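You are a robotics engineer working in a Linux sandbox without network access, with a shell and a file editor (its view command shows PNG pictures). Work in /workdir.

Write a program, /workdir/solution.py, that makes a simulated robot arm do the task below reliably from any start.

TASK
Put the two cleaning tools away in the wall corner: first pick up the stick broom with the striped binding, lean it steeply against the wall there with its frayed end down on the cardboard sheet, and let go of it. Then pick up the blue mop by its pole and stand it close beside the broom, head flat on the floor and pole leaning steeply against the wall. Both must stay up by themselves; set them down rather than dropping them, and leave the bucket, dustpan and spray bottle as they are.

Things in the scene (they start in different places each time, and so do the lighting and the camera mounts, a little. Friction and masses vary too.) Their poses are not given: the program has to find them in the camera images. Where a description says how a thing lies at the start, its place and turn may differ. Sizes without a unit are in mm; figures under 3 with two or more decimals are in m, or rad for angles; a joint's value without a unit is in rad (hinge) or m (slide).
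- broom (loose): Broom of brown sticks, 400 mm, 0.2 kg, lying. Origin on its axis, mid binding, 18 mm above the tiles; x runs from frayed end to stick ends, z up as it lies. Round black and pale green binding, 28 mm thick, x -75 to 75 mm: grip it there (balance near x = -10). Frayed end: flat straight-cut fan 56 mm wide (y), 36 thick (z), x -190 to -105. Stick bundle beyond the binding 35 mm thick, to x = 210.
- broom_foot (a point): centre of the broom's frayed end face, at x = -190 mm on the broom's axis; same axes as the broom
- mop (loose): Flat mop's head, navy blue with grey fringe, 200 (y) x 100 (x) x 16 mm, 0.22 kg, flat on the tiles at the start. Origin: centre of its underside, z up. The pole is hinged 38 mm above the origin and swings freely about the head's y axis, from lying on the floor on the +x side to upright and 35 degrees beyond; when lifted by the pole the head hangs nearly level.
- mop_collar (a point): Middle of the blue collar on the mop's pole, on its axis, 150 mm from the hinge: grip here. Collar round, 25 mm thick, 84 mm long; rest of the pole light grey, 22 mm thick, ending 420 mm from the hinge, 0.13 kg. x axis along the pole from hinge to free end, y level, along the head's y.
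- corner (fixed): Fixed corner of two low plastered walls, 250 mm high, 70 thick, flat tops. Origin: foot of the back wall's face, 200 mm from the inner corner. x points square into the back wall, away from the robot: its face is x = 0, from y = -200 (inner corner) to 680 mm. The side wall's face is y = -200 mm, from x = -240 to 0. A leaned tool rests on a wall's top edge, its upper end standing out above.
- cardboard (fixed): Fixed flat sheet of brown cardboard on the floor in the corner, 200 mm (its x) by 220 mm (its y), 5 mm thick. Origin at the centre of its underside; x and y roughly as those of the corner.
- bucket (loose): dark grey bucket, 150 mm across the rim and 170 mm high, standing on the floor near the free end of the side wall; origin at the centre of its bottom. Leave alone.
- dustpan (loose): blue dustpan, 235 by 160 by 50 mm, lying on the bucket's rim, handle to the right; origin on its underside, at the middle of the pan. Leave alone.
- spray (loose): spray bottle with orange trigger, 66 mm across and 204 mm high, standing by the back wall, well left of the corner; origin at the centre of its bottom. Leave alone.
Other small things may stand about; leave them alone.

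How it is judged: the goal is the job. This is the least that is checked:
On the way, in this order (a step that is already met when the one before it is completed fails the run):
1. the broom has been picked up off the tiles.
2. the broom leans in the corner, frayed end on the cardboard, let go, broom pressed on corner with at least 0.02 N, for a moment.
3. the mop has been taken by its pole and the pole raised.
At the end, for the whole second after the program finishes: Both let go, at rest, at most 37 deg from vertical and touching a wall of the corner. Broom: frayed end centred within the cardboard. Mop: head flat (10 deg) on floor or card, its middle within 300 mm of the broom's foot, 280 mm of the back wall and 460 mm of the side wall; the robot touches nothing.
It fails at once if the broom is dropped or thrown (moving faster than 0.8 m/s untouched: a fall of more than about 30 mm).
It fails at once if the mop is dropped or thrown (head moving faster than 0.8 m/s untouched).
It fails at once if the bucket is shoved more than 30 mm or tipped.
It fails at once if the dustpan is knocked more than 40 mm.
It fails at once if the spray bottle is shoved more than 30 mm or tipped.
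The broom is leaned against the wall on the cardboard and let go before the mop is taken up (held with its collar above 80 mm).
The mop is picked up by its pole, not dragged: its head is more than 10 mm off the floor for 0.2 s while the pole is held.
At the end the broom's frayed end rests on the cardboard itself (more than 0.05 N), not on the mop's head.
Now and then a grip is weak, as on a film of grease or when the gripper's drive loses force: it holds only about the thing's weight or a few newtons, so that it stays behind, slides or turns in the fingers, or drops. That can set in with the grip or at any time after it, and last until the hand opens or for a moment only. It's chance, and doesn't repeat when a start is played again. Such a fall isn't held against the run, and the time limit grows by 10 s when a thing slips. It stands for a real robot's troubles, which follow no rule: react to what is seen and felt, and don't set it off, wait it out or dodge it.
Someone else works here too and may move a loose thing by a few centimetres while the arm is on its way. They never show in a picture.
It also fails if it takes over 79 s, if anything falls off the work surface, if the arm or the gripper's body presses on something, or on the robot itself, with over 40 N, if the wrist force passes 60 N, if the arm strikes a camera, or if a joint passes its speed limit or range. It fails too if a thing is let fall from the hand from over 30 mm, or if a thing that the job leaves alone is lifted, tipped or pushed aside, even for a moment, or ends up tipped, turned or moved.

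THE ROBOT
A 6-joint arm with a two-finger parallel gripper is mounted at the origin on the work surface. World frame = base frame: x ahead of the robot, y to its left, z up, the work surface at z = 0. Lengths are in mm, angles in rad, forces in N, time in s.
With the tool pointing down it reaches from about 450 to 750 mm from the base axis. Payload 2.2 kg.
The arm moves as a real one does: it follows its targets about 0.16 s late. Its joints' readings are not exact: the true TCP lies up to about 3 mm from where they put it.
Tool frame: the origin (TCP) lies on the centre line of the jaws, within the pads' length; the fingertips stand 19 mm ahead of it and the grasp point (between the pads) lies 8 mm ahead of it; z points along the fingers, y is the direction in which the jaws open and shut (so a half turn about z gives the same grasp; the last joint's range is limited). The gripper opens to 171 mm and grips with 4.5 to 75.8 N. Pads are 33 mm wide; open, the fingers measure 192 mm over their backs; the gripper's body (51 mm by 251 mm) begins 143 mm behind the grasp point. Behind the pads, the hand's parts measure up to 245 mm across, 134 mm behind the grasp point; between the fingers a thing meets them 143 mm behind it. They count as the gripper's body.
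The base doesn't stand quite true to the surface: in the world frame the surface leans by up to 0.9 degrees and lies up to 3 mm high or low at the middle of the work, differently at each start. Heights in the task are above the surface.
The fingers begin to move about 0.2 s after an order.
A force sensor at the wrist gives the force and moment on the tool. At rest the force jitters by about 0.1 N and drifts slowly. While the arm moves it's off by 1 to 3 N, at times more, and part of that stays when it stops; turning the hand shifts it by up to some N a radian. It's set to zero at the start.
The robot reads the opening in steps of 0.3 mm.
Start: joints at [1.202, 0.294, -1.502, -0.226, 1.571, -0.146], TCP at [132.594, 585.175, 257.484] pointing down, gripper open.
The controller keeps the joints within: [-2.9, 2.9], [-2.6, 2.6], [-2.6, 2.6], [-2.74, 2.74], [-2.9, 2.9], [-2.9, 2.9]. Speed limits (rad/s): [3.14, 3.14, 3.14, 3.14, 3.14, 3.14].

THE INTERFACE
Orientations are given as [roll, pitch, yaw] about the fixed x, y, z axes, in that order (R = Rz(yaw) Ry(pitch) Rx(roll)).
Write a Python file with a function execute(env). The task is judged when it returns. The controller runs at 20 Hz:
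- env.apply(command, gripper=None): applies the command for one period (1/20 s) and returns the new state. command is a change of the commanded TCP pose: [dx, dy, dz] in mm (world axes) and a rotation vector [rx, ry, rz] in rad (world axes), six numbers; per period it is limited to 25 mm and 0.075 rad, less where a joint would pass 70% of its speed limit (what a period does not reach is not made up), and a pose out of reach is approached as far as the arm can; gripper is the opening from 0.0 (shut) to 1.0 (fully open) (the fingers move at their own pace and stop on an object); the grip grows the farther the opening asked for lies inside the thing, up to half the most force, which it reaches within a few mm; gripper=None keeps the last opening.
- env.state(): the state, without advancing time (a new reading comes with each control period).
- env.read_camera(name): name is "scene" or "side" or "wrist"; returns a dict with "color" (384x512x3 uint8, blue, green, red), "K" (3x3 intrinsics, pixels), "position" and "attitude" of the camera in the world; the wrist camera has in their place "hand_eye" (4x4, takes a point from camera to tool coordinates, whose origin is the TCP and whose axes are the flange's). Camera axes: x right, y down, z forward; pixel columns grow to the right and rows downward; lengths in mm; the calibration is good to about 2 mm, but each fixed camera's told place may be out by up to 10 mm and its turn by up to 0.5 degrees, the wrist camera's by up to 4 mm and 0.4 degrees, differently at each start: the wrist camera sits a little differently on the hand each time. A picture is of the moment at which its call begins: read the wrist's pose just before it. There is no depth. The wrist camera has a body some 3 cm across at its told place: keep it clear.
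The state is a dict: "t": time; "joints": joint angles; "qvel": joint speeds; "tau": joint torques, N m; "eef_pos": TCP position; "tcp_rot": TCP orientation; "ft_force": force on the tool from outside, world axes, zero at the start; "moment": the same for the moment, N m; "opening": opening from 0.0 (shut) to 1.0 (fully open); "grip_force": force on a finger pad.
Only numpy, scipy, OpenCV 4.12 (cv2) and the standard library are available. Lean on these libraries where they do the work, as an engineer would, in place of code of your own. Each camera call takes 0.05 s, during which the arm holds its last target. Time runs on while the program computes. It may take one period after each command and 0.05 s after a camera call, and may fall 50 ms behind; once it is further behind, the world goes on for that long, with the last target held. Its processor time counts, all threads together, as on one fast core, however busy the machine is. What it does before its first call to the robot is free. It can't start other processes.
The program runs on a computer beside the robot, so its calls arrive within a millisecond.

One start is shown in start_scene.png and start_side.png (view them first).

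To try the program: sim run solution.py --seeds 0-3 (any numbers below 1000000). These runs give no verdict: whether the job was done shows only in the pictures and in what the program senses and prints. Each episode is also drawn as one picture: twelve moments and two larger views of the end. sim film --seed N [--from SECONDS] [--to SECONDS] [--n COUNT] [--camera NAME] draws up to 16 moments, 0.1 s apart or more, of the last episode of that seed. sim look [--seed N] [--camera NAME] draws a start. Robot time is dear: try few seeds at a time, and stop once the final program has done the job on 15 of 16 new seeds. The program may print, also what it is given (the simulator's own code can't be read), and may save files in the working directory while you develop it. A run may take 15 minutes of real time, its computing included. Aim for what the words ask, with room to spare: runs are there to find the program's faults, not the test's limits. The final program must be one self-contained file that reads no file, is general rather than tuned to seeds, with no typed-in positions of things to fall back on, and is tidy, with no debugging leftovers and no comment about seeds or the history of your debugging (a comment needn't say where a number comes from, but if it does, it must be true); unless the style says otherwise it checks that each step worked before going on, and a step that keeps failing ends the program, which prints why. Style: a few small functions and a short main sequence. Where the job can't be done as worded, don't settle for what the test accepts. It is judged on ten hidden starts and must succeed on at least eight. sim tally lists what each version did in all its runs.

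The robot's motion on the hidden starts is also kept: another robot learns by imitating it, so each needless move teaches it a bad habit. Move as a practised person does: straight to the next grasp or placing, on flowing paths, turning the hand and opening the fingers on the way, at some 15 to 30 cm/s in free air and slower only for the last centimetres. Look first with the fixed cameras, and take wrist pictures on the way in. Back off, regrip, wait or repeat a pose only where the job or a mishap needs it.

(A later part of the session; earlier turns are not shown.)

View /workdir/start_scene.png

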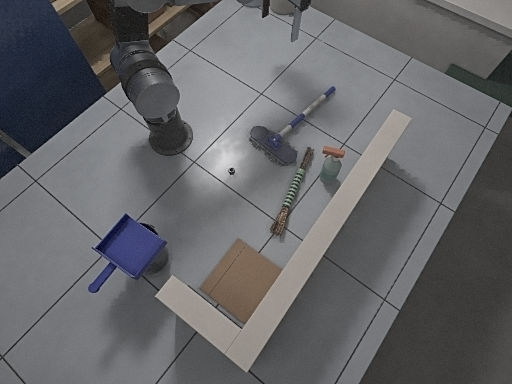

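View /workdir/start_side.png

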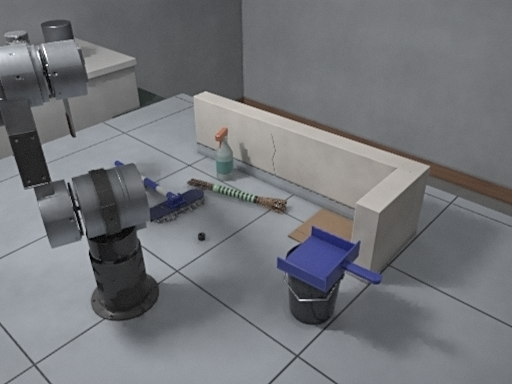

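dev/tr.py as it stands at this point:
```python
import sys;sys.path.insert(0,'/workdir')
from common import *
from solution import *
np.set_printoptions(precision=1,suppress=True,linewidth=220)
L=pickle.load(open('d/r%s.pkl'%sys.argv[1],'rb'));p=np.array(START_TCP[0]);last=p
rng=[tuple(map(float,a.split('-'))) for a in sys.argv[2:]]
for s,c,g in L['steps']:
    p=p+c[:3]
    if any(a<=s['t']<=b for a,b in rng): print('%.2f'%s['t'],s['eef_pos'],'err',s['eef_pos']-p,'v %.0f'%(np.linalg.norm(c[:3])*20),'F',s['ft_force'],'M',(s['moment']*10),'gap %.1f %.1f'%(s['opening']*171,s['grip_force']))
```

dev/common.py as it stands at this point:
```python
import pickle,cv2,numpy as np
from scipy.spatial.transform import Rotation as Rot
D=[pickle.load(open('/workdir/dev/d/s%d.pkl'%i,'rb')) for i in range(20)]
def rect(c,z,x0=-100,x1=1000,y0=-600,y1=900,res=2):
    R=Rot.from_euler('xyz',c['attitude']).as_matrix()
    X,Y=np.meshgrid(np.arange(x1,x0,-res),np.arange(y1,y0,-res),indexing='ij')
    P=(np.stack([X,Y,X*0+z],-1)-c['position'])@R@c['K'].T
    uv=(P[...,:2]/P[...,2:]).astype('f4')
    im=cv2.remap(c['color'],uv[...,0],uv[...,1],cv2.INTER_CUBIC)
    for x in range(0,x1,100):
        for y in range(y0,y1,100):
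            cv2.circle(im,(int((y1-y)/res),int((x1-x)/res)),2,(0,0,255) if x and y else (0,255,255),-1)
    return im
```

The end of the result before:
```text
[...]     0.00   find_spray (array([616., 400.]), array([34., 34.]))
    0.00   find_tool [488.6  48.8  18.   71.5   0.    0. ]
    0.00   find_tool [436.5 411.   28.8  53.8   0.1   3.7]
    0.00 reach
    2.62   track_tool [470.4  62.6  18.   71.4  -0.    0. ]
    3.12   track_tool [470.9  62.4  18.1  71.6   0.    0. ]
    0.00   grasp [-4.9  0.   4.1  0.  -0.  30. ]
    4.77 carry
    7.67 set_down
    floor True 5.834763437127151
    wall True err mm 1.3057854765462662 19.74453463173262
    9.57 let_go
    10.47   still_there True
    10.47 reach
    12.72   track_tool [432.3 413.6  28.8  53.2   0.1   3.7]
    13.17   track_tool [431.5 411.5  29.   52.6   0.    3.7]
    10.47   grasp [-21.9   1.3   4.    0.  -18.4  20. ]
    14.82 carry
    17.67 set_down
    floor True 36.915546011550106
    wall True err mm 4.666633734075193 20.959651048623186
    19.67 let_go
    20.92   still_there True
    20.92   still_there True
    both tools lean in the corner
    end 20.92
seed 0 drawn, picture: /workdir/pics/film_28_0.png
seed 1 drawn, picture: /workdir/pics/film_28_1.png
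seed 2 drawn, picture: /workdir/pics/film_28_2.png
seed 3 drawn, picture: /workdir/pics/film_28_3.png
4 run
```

```bash
cd /workdir/dev; python3 tr.py 2 4.4-5.7 10.1-10.9 15.3-16.8; echo; python3 tr.py 0 16.5-17.4 21.5-22.1 23.3-24; sim film --seed 1 --from 15 --to 19.9 --n 12 --camera side;  sim film --seed 2 --from 4.5 --to 17 --n 16 --camera side
```

View /workdir/pics/film_28_1.png

```text

16.50 [363.7 435.9  44.6] err [-0.3  0.1  4.5] v 29 F [ 0.1  0.1 -0.6] M [ 9.1 -2.3 -0. ] gap 54.9 0.0
16.55 [363.9 436.1  43.2] err [-0.1  0.4  4.6] v 29 F [-0.3  0.4 -0.3] M [ 9.1 -2.2 -0.1] gap 54.9 0.0
16.60 [364.1 436.2  41.9] err [0.1 0.5 4.7] v 29 F [-0.2 -0.1 -0.1] M [ 9.  -2.2 -0. ] gap 54.9 0.0
16.65 [364.1 436.1  40.5] err [0.1 0.6 4.7] v 29 F [-0.1  0.  -0.2] M [ 8.9 -2.3 -0. ] gap 54.9 0.0
16.70 [364. 436.  39.] err [0.1 0.6 4.7] v 29 F [-0.5  0.3 -0.4] M [ 9.  -2.1 -0.1] gap 54.9 0.0
16.75 [363.9 435.9  37.5] err [-0.1  0.4  3.2] v 0 F [-0.4  0.3 -0.3] M [ 9.1 -2.1 -0.1] gap 54.9 0.0
16.80 [363.8 435.6  36.1] err [-0.2  0.1  1.8] v 0 F [ 0.2  0.1 -0.6] M [ 9.1 -2.3 -0.1] gap 54.9 0.0
16.85 [363.6 435.3  35.1] err [-0.3 -0.1  0.8] v 0 F [-0.  -0.1 -0.5] M [ 9.  -2.2 -0. ] gap 54.9 0.0
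16.90 [363.6 435.3  34.7] err [-0.3 -0.2  0.3] v 0 F [ 0.3 -0.1 -0.5] M [ 8.9 -2.2  0. ] gap 54.9 0.0
16.95 [363.8 435.5  34.6] err [-0.1 -0.   0.3] v 0 F [ 0.1 -0.4 -0.4] M [ 8.9 -2.2  0. ] gap 52.1 0.0
17.00 [364.  435.6  34.7] err [0.1 0.2 0.4] v 0 F [ 0.1 -0.3 -0.2] M [ 8.9 -2.2  0. ] gap 47.2 0.0
17.05 [364.1 435.7  34.7] err [0.2 0.2 0.4] v 0 F [ 0.1 -0.3 -0. ] M [ 8.8 -2.2 -0. ] gap 41.1 0.0
17.10 [364.1 435.7  34.7] err [0.1 0.2 0.3] v 0 F [ 0.2  0.  -0. ] M [ 8.9 -2.2 -0.1] gap 35.1 0.0
17.15 [364.  435.6  34.6] err [0.1 0.1 0.2] v 0 F [-0.3 -0.3 -0.2] M [ 8.9 -2.2 -0. ] gap 28.8 0.0
17.20 [363.8 435.6  34.5] err [-0.1  0.2  0.2] v 0 F [ 0.1 -0.4 -0.6] M [10.  -1.  -1.3] gap 24.1 38.0
17.30 [363.8 435.6  34.5] err [-0.1  0.2 -1.1] v 25 F [-1.3 -0.1  1.3] M [ 6.8  1.4 -2.2] gap 24.1 37.9
17.35 [363.8 435.7  34.5] err [-0.1  0.1 -2.4] v 25 F [-2.  -0.   4.9] M [ 0.5  5.  -4.1] gap 24.1 37.9
17.40 [363.8 435.7  34.5] err [-0.2  0.1 -3.5] v 25 F [-0.8  0.8  1.3] M [ 8.  -0.1 -1.9] gap 24.1 37.9
21.50 [ 586.3 -133.8  177.4] err [ 0.1 -0.3  5. ] v 30 F [ 0.2 -0.3 -3.6] M [ 1.8 17.9 -0. ] gap 24.1 37.9
21.55 [ 586.3 -133.8  175.8] err [ 0.1 -0.3  4.9] v 30 F [-0.4  0.  -3.2] M [ 1.9 17.7 -0. ] gap 24.1 37.9
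21.60 [ 586.3 -133.7  174.2] err [ 0.1 -0.2  4.9] v 30 F [ 0.6 -0.4 -3.2] M [ 1.8 17.8 -0. ] gap 24.1 37.9
21.65 [ 586.3 -133.7  172.6] err [ 0.1 -0.2  4.8] v 30 F [ 0.2  0.2 -3.2] M [ 1.8 17.8  0. ] gap 24.1 37.9
21.70 [ 586.3 -133.6  171. ] err [ 0.1 -0.1  4.8] v 30 F [-0.  -0.7 -3.2] M [ 1.7 17.8  0. ] gap 24.1 37.9
21.75 [ 586.3 -133.6  169.5] err [ 0.1 -0.1  4.8] v 30 F [ 0.4  0.4 -3.2] M [ 2.  17.7  0.1] gap 24.1 37.9
21.80 [ 586.4 -133.6  168.1] err [ 0.1 -0.1  4.8] v 30 F [ 0.6 -0.2 -2.8] M [ 2.1 16.9  0. ] gap 24.1 37.9
21.85 [ 586.4 -133.6  166.5] err [ 0.1 -0.1  4.8] v 30 F [ 1.  -0.5 -2.3] M [ 2.  17.3  0. ] gap 24.1 37.9
21.90 [ 586.3 -133.6  164.9] err [ 0.1 -0.1  4.8] v 30 F [ 0.1 -0.4 -2.6] M [ 1.7 16.9 -0.3] gap 24.1 37.9
21.95 [ 586.7 -133.8  164.4] err [ 0.4 -0.3  5.8] v 30 F [ 0.3 -1.5  1. ] M [ 1.3 10.9 -1.9] gap 24.1 37.9
22.00 [ 587.  -134.1  164.1] err [ 0.4 -0.3 -0.8] v 126 F [ 0.2 -2.4  5. ] M [-0.5  4.3 -3.9] gap 24.1 37.9
22.05 [ 587.2 -134.2  164. ] err [ 0.6 -0.4 -0.9] v 0 F [ 0.9 -2.7  5.3] M [-0.5  2.2 -3.5] gap 24.1 37.9
22.10 [ 587.2 -134.   164.1] err [ 0.5 -0.2 -0.8] v 0 F [ 0.  -2.2  3.2] M [ 0.   8.  -2.9] gap 24.1 37.9
23.30 [ 598.1 -135.2  161.1] err [-2.   0.3  0.4] v 13 F [-0.1 -0.2 -2.2] M [ 2.4 15.5  0.3] gap 24.1 37.9
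23.35 [ 598.7 -135.3  160.9] err [-2.   0.3  0.4] v 13 F [ 0.1 -0.2 -2.5] M [ 2.4 15.5  0.3] gap 24.1 37.9
23.40 [ 599.3 -135.4  160.7] err [-2.   0.3  0.5] v 13 F [-0.  -0.4 -2.3] M [ 2.4 15.4  0.3] gap 24.1 37.9
23.45 [ 599.9 -135.4  160.5] err [-2.   0.3  0.5] v 13 F [-0.4 -0.4 -2.4] M [ 2.4 15.3  0.3] gap 24.1 37.9
23.50 [ 600.5 -135.5  160.3] err [-2.   0.3  0.5] v 13 F [-0.1  0.1 -2.7] M [ 2.3 15.3  0.2] gap 24.1 37.9
23.55 [ 601.1 -135.6  160.1] err [-2.   0.3  0.5] v 13 F [ 0.3 -0.3 -2.4] M [ 2.3 15.2  0.2] gap 24.1 37.9
23.60 [ 601.7 -135.6  159.9] err [-1.9  0.3  0.5] v 13 F [ 0.1 -0.5 -2.3] M [ 2.3 15.6  0.3] gap 24.1 37.9
23.65 [ 602.3 -135.7  159.8] err [-1.9  0.2  0.7] v 13 F [-3.  -0.7 -1. ] M [ 3.6 17.1  0.7] gap 24.1 37.9
23.70 [ 603.  -135.8  159.9] err [ 1.2 -0.1  0.1] v 51 F [-3.1 -0.5 -0.9] M [ 3.8 17.6  0.3] gap 24.1 37.9
23.75 [ 603.4 -135.8  160.5] err [ 1.6 -0.1  0.7] v 0 F [ 0.2 -0.2 -2.4] M [ 1.3 13.6  0.1] gap 24.1 37.9
23.80 [ 603.2 -136.1  160.7] err [ 1.4 -0.4  0.9] v 0 F [ 0.4 -0.7 -3.4] M [ 1.  15.3 -0.3] gap 24.1 37.9
23.85 [ 602.9 -135.9  160.7] err [ 1.1 -0.3  0.9] v 0 F [ 0.2 -0.4 -2.9] M [ 1.3 15.  -0.2] gap 24.1 37.9
23.90 [ 602.6 -135.6  160.3] err [0.7 0.1 0.5] v 0 F [ 0.2 -0.3 -2.7] M [ 1.9 14.2 -0.3] gap 24.1 37.9
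23.95 [ 602.6 -135.6  160.7] err [0.8 0.1 0.9] v 0 F [ 0.7 -0.3  0.1] M [ 1.2 10.3  0.2] gap 26.9 0.0
24.00 [ 602.8 -135.6  161.4] err [1.  0.  1.6] v 0 F [ 0.1 -0.4  0.7] M [0.9 9.7 0.1] gap 31.8 0.0
picture: /workdir/dev/pics/part_0_1.png
picture: /workdir/dev/pics/part_1_2.png
Traceback (most recent call last):
  File "/workdir/dev/tr.py", line 5, in <module>
    L=pickle.load(open('d/r%s.pkl'%sys.argv[1],'rb'));p=np.array(START_TCP[0]);last=p
                  ~~~~^^^^^^^^^^^^^^^^^^^^^^^^^^^^^^
FileNotFoundError: [Errno 2] No such file or directory: 'd/r2.pkl'
```

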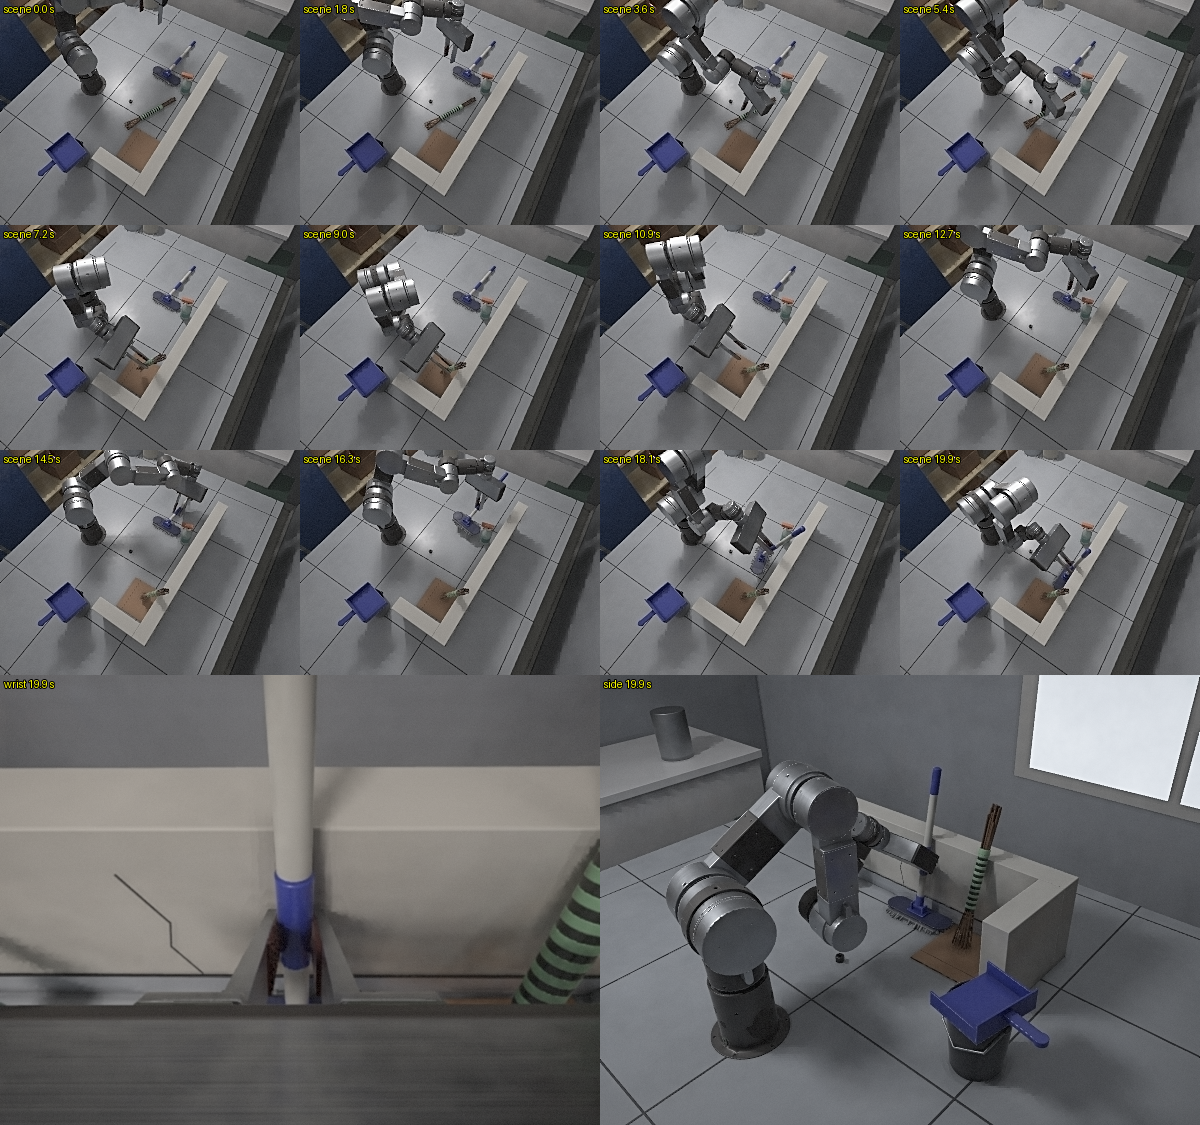

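```bash
cd /workdir/dev; mv d/r1.pkl d/r2.pkl; python3 tr.py 2 4.4-5.7 10.1-10.9 15.3-16.8
cat > pics.py <<'E'
import sys
from common import *
L=pickle.load(open('d/r%s.pkl'%sys.argv[1],'rb'));rng=[tuple(map(float,a.split('-'))) for a in sys.argv[2:]]
ims=[cv2.putText(r['color'].copy(),'%s %.2f'%(n,s['t']),(5,20),0,.6,(0,255,255),2) for n,s,r in L['pics'] if any(a<=s['t']<=b for a,b in rng)]
while len(ims)%4: ims.append(ims[0]*0)
cv2.imwrite('a.png',np.vstack([np.hstack(ims[i:i+4]) for i in range(0,len(ims),4)]))
E
python3 pics.py 2 2-10.5 12-17.2 24-26.6
```

View /workdir/dev/a.png

```text
4.42 [449.2 -79.9  35.7] err [ 0.2 -0.1  4.6] v 29 F [ 0.  -0.3  0.3] M [ 6.3 -2.6  0. ] gap 57.9 0.0
4.47 [449.2 -79.9  34.3] err [ 0.2 -0.1  4.6] v 29 F [-0.1  0.5  0.3] M [ 6.4 -2.6 -0. ] gap 57.9 0.0
4.52 [449.2 -79.8  32.9] err [ 0.2 -0.1  4.6] v 29 F [-0.4  0.1  0.7] M [ 6.4 -2.6 -0. ] gap 57.9 0.0
4.57 [449.2 -79.8  31.4] err [ 0.2 -0.1  3.2] v 0 F [0.4 0.2 0.2] M [ 6.4 -2.7 -0. ] gap 57.9 0.0
4.62 [449.  -79.8  30. ] err [-0.  -0.   1.8] v 0 F [ 0.3 -0.4  0.3] M [ 6.4 -2.6  0. ] gap 57.9 0.0
4.67 [448.7 -79.7  29. ] err [-0.3  0.   0.8] v 0 F [ 0.1 -0.  -0. ] M [ 6.6 -2.5 -0.1] gap 57.9 0.0
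4.72 [448.7 -79.7  28.6] err [-0.3  0.   0.3] v 0 F [ 0.2 -0.3  0.1] M [ 6.6 -2.5 -0.1] gap 57.9 0.0
4.77 [448.9 -79.8  28.5] err [-0.1 -0.   0.3] v 0 F [0.2 0.1 0.1] M [ 6.5 -2.5  0.1] gap 55.1 0.0
4.82 [449.1 -79.8  28.6] err [ 0.1 -0.   0.3] v 0 F [0.3 0.1 0.1] M [ 6.4 -2.5  0. ] gap 50.2 0.0
4.87 [449.2 -79.8  28.6] err [ 0.2 -0.   0.3] v 0 F [ 0.2 -0.1  0.1] M [ 6.4 -2.5 -0. ] gap 44.2 0.0
4.92 [449.2 -79.8  28.6] err [ 0.2 -0.   0.3] v 0 F [ 0.3 -0.2  0.1] M [ 6.4 -2.4 -0.1] gap 38.1 0.0
4.97 [449.2 -79.8  28.5] err [ 0.2 -0.   0.3] v 0 F [ 0.3 -0.1  0.2] M [ 6.5 -2.5 -0. ] gap 31.8 0.0
5.02 [449.2 -79.8  28.4] err [ 0.1 -0.   0.2] v 0 F [-0.1  0.3  0.5] M [ 6.1 -1.4 -0.6] gap 27.4 37.9
5.12 [449.2 -79.8  28.4] err [ 0.2  0.1 -2.2] v 48 F [-0.1 -0.2  0.8] M [ 5.6 -1.1 -0.5] gap 27.4 37.9
5.17 [449.  -79.7  28.5] err [ 0.2  0.4 -4.5] v 48 F [ 0.9 -0.5  0.1] M [ 3.7 -3.9  0.9] gap 27.4 37.9
5.22 [448.3 -79.   28.6] err [-0.5  1.3 -6.8] v 48 F [ 0.1  0.  -2.2] M [ 7.6 -3.5 -0.1] gap 27.7 17.4
5.27 [447.6 -78.8  29.6] err [-1.2  1.7 -8.9] v 63 F [-0.   0.3 -2.3] M [ 8.  -2.9 -0.3] gap 27.7 13.8
5.32 [447.5 -79.1  31.9] err [ -1.    2.  -12.3] v 115 F [ 0.3  0.5 -2.9] M [ 7.5 -3.  -0.1] gap 27.7 13.5
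5.37 [447.6 -79.3  35. ] err [ -0.5   2.7 -16.1] v 140 F [-0.   1.3 -2.8] M [ 7.6 -3.1  0.1] gap 27.4 13.4
5.42 [447.6 -80.2  39.5] err [  0.    3.1 -19.8] v 165 F [-0.   0.4 -1. ] M [ 2.4 -6.3  1.8] gap 24.7 6.1
5.47 [448.5 -81.9  46.2] err [  1.5   3.3 -22.5] v 192 F [-4.7  2.2 13.3] M [-1.3 15.4 -4.2] gap 19.5 14.0
5.52 [448.7 -82.2  52.8] err [  2.7   5.5 -26.1] v 212 F [0.3 0.1 0.8] M [ 4.3 -3.6  0.5] gap 7.7 0.0
5.57 [446.7 -83.4  59.6] err [  0.7   4.3 -19.3] v 0 F [-2.2  1.3 -1.3] M [ 5.  -0.2 -0.5] gap 2.7 0.0
5.62 [447.1 -86.6  68.4] err [  1.1   1.  -10.5] v 0 F [-1.1 -2.4  2.1] M [ 0.8 -0.4 -0.1] gap 0.8 0.0
5.67 [448.5 -88.4  75.4] err [ 2.5 -0.8 -3.5] v 0 F [ 0.4 -1.8  2. ] M [ 1.3 -1.2  0.2] gap 0.5 0.0
10.10 [454.3 -68.7  39.7] err [-0.   0.2  0.4] v 0 F [-0.1  0.  -0.6] M [12.3 -3.9 -0.1] gap 57.9 0.0
10.15 [454.6 -68.8  39.7] err [0.2 0.1 0.4] v 0 F [ 0.1 -0.2 -0.1] M [11.9 -4.1  0. ] gap 55.1 0.0
10.20 [454.6 -68.8  39.6] err [0.3 0.1 0.4] v 0 F [-0.  -0.2  0.1] M [12.1 -4.  -0.1] gap 50.2 0.0
10.25 [454.6 -68.8  39.6] err [0.3 0.1 0.4] v 0 F [ 0.1 -0.3 -0.2] M [12.1 -4.  -0. ] gap 44.2 0.0
10.30 [454.6 -68.8  39.6] err [0.3 0.1 0.3] v 0 F [ 0.1 -0.2 -0.1] M [12.1 -4.  -0.2] gap 38.1 0.0
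10.35 [454.6 -68.7  39.5] err [0.2 0.1 0.2] v 0 F [-0.6  0.2 -0.3] M [12.5 -2.6 -1.3] gap 31.8 0.3
10.40 [454.6 -68.8  39.5] err [0.2 0.1 0.2] v 0 F [-0.4  0.5  1. ] M [11.1 -2.7 -1. ] gap 26.3 38.2
10.50 [454.6 -68.9  39.5] err [ 0.2 -0.1 -2. ] v 45 F [-0.4  0.7  1.4] M [10.7 -2.4 -1.5] gap 26.1 37.9
10.55 [454.6 -69.   39.5] err [ 0.1 -0.3 -4.2] v 45 F [1.3 0.6 0.3] M [10.7 -5.7  1.6] gap 26.1 37.9
10.60 [454.4 -70.1  40.9] err [-0.1 -1.5 -5.1] v 45 F [-2.9 -4.2 10.4] M [-10.6   7.7  -3.9] gap 23.9 22.5
10.65 [454.6 -69.7  42.3] err [ 0.  -1.2 -6.3] v 53 F [-0.1  0.7  5. ] M [ 1.9  2.3 -2.9] gap 24.4 12.0
10.70 [454.4 -69.6  44.2] err [-0.2 -1.1 -9.8] v 108 F [-2.1  1.7  6.7] M [-1.7  6.  -5.3] gap 23.9 11.3
10.75 [454.6 -69.8  47.2] err [ -0.   -1.2 -13.1] v 126 F [-3.   2.  10.2] M [-8.8 10.9 -7.6] gap 20.3 11.7
10.80 [455.2 -69.9  51.3] err [  0.7  -0.8 -16.5] v 150 F [ 1.7 -1.6  4.2] M [ 1.7 -5.2  4.6] gap 9.6 2.2
10.85 [454.1 -68.6  54.4] err [ -0.4   0.5 -13.4] v 0 F [-0.2  0.1 -0.5] M [12.5 -3.7 -0.4] gap 3.3 0.0
10.90 [453.4 -69.1  59.3] err [-1.  -0.  -8.5] v 0 F [-1.  -1.   1.7] M [10.2 -2.6 -0.6] gap 1.1 0.0
15.34 [467.5 -47.9  43.5] err [ 0.1 -0.1  0.4] v 0 F [0.1 0.1 0.1] M [ 7.9 -3.1 -0.1] gap 55.1 0.0
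15.39 [467.6 -47.9  43.5] err [ 0.3 -0.1  0.4] v 0 F [ 0.  -0.   0.3] M [ 7.8 -3.2  0. ] gap 50.2 0.0
15.44 [467.7 -47.8  43.5] err [ 0.3 -0.   0.4] v 0 F [0.3 0.1 0.3] M [ 7.8 -3.2 -0.1] gap 44.2 0.0
15.49 [467.7 -47.8  43.5] err [ 0.3 -0.   0.4] v 0 F [0.1 0.  0.5] M [ 7.8 -3.1 -0.1] gap 38.1 0.0
15.54 [467.6 -47.8  43.4] err [ 0.3 -0.   0.3] v 0 F [-0.1  0.   0.1] M [ 7.9 -3.2 -0.1] gap 31.8 0.0
15.59 [467.5 -47.8  43.3] err [0.1 0.  0.2] v 0 F [-0.1  0.1  0.3] M [ 8.2 -3.3 -0.3] gap 25.5 15.3
15.69 [467.6 -47.8  43.3] err [ 0.3  0.2 -2.2] v 49 F [0.6 0.2 0. ] M [ 7.5 -3.8  0.6] gap 23.6 37.0
15.74 [467.4 -47.8  43.3] err [ 0.2  0.5 -4.7] v 49 F [1.2 0.4 0.2] M [ 6.5 -4.6  1.3] gap 23.6 37.1
15.79 [466.5 -47.4  43.4] err [-0.6  1.1 -7. ] v 49 F [-0.1  0.7 -1.4] M [ 9.  -4.2  0.2] gap 23.6 36.9
15.84 [465.8 -47.3  44.6] err [-1.2  1.6 -9.7] v 78 F [-0.3  0.4 -2.1] M [ 9.2 -3.7  0.1] gap 23.6 36.9
15.89 [465.7 -47.6  47. ] err [ -0.9   2.1 -13.2] v 119 F [ 0.5  0.6 -1.9] M [ 9.  -3.7 -0.2] gap 23.6 36.9
15.94 [465.8 -47.9  50.4] err [ -0.4   2.9 -17.4] v 154 F [ 1.5  1.2 -2. ] M [ 9. -4.  0.] gap 23.6 36.9
15.99 [465.6 -48.4  55. ] err [  0.1   4.  -21.7] v 180 F [ 0.2 -0.2 -2.6] M [ 8.8 -4.   0. ] gap 23.6 36.9
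16.04 [465.1 -49.3  60.7] err [  0.5   5.5 -26.3] v 211 F [ 0.6  0.2 -2.5] M [ 8.5 -3.8  0. ] gap 23.6 36.9
16.09 [464.4 -50.6  67.8] err [  0.9   7.3 -30.2] v 232 F [-0.   2.4 -2.3] M [ 8.1 -3.5 -0. ] gap 23.6 36.9
16.14 [463.6 -52.5  76.4] err [  1.5   8.9 -32.9] v 237 F [-1.1  1.1 -2.5] M [ 7.3 -3.1 -0.1] gap 23.6 36.9
16.24 [463.9 -59.2  97.3] err [  3.7   7.8 -26.4] v 310 F [ 0.9 -2.9  1.4] M [ 0.8 -2.2  0.3] gap 23.6 37.0
16.29 [463.3 -60.3 105.4] err [  5.3  12.9 -32.4] v 312 F [ 2.4  3.1 -0.9] M [ 6.6 -4.2  0.4] gap 23.6 36.9
16.34 [460.1 -63.1 112.9] err [  4.4  17.1 -38.7] v 315 F [ 1.4  1.4 -2.1] M [ 5.7 -1.9 -0. ] gap 23.6 36.9
16.39 [457.3 -67.9 123.2] err [  3.7  19.1 -40.1] v 272 F [ 0.2  0.2 -3.1] M [ 3.8 -0.6 -0.2] gap 23.6 36.9
16.44 [455.9 -74.  135.8] err [  4.3  19.7 -37.7] v 247 F [ 0.1  0.5 -2.2] M [ 2.1 -0.8 -0. ] gap 23.6 37.0
16.49 [454.9 -80.9 148.8] err [  5.2  20.2 -34.5] v 249 F [ 1.  -2.1 -0.7] M [-0.1 -1.4  0.1] gap 23.9 37.0
16.54 [452.8 -87.5 160.2] err [  5.1  21.5 -32.6] v 250 F [-0.3 -1.5 -0.2] M [-0.7 -0.2  0. ] gap 23.9 37.1
16.59 [450.3 -94.3 170.4] err [  4.4  23.3 -31.4] v 250 F [ 0.6 -1.  -0.9] M [-1.6  0.9  0.1] gap 23.9 37.2
16.64 [ 448.2 -101.7  180.2] err [  3.9  25.1 -29.6] v 246 F [ 0.  -0.3 -1.8] M [-2.6  1.3  0.1] gap 23.9 37.2
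16.69 [ 446.5 -109.7  189.6] err [  3.2  26.7 -27. ] v 236 F [-1.2  0.5 -2. ] M [-3.7  1.6  0. ] gap 23.9 37.2
16.79 [ 443.6 -127.3  205.8] err [  0.3   9.  -10.9] v 0 F [-1.9 -4.9 -0.5] M [-9.4  3.8 -0.2] gap 23.9 37.2
```

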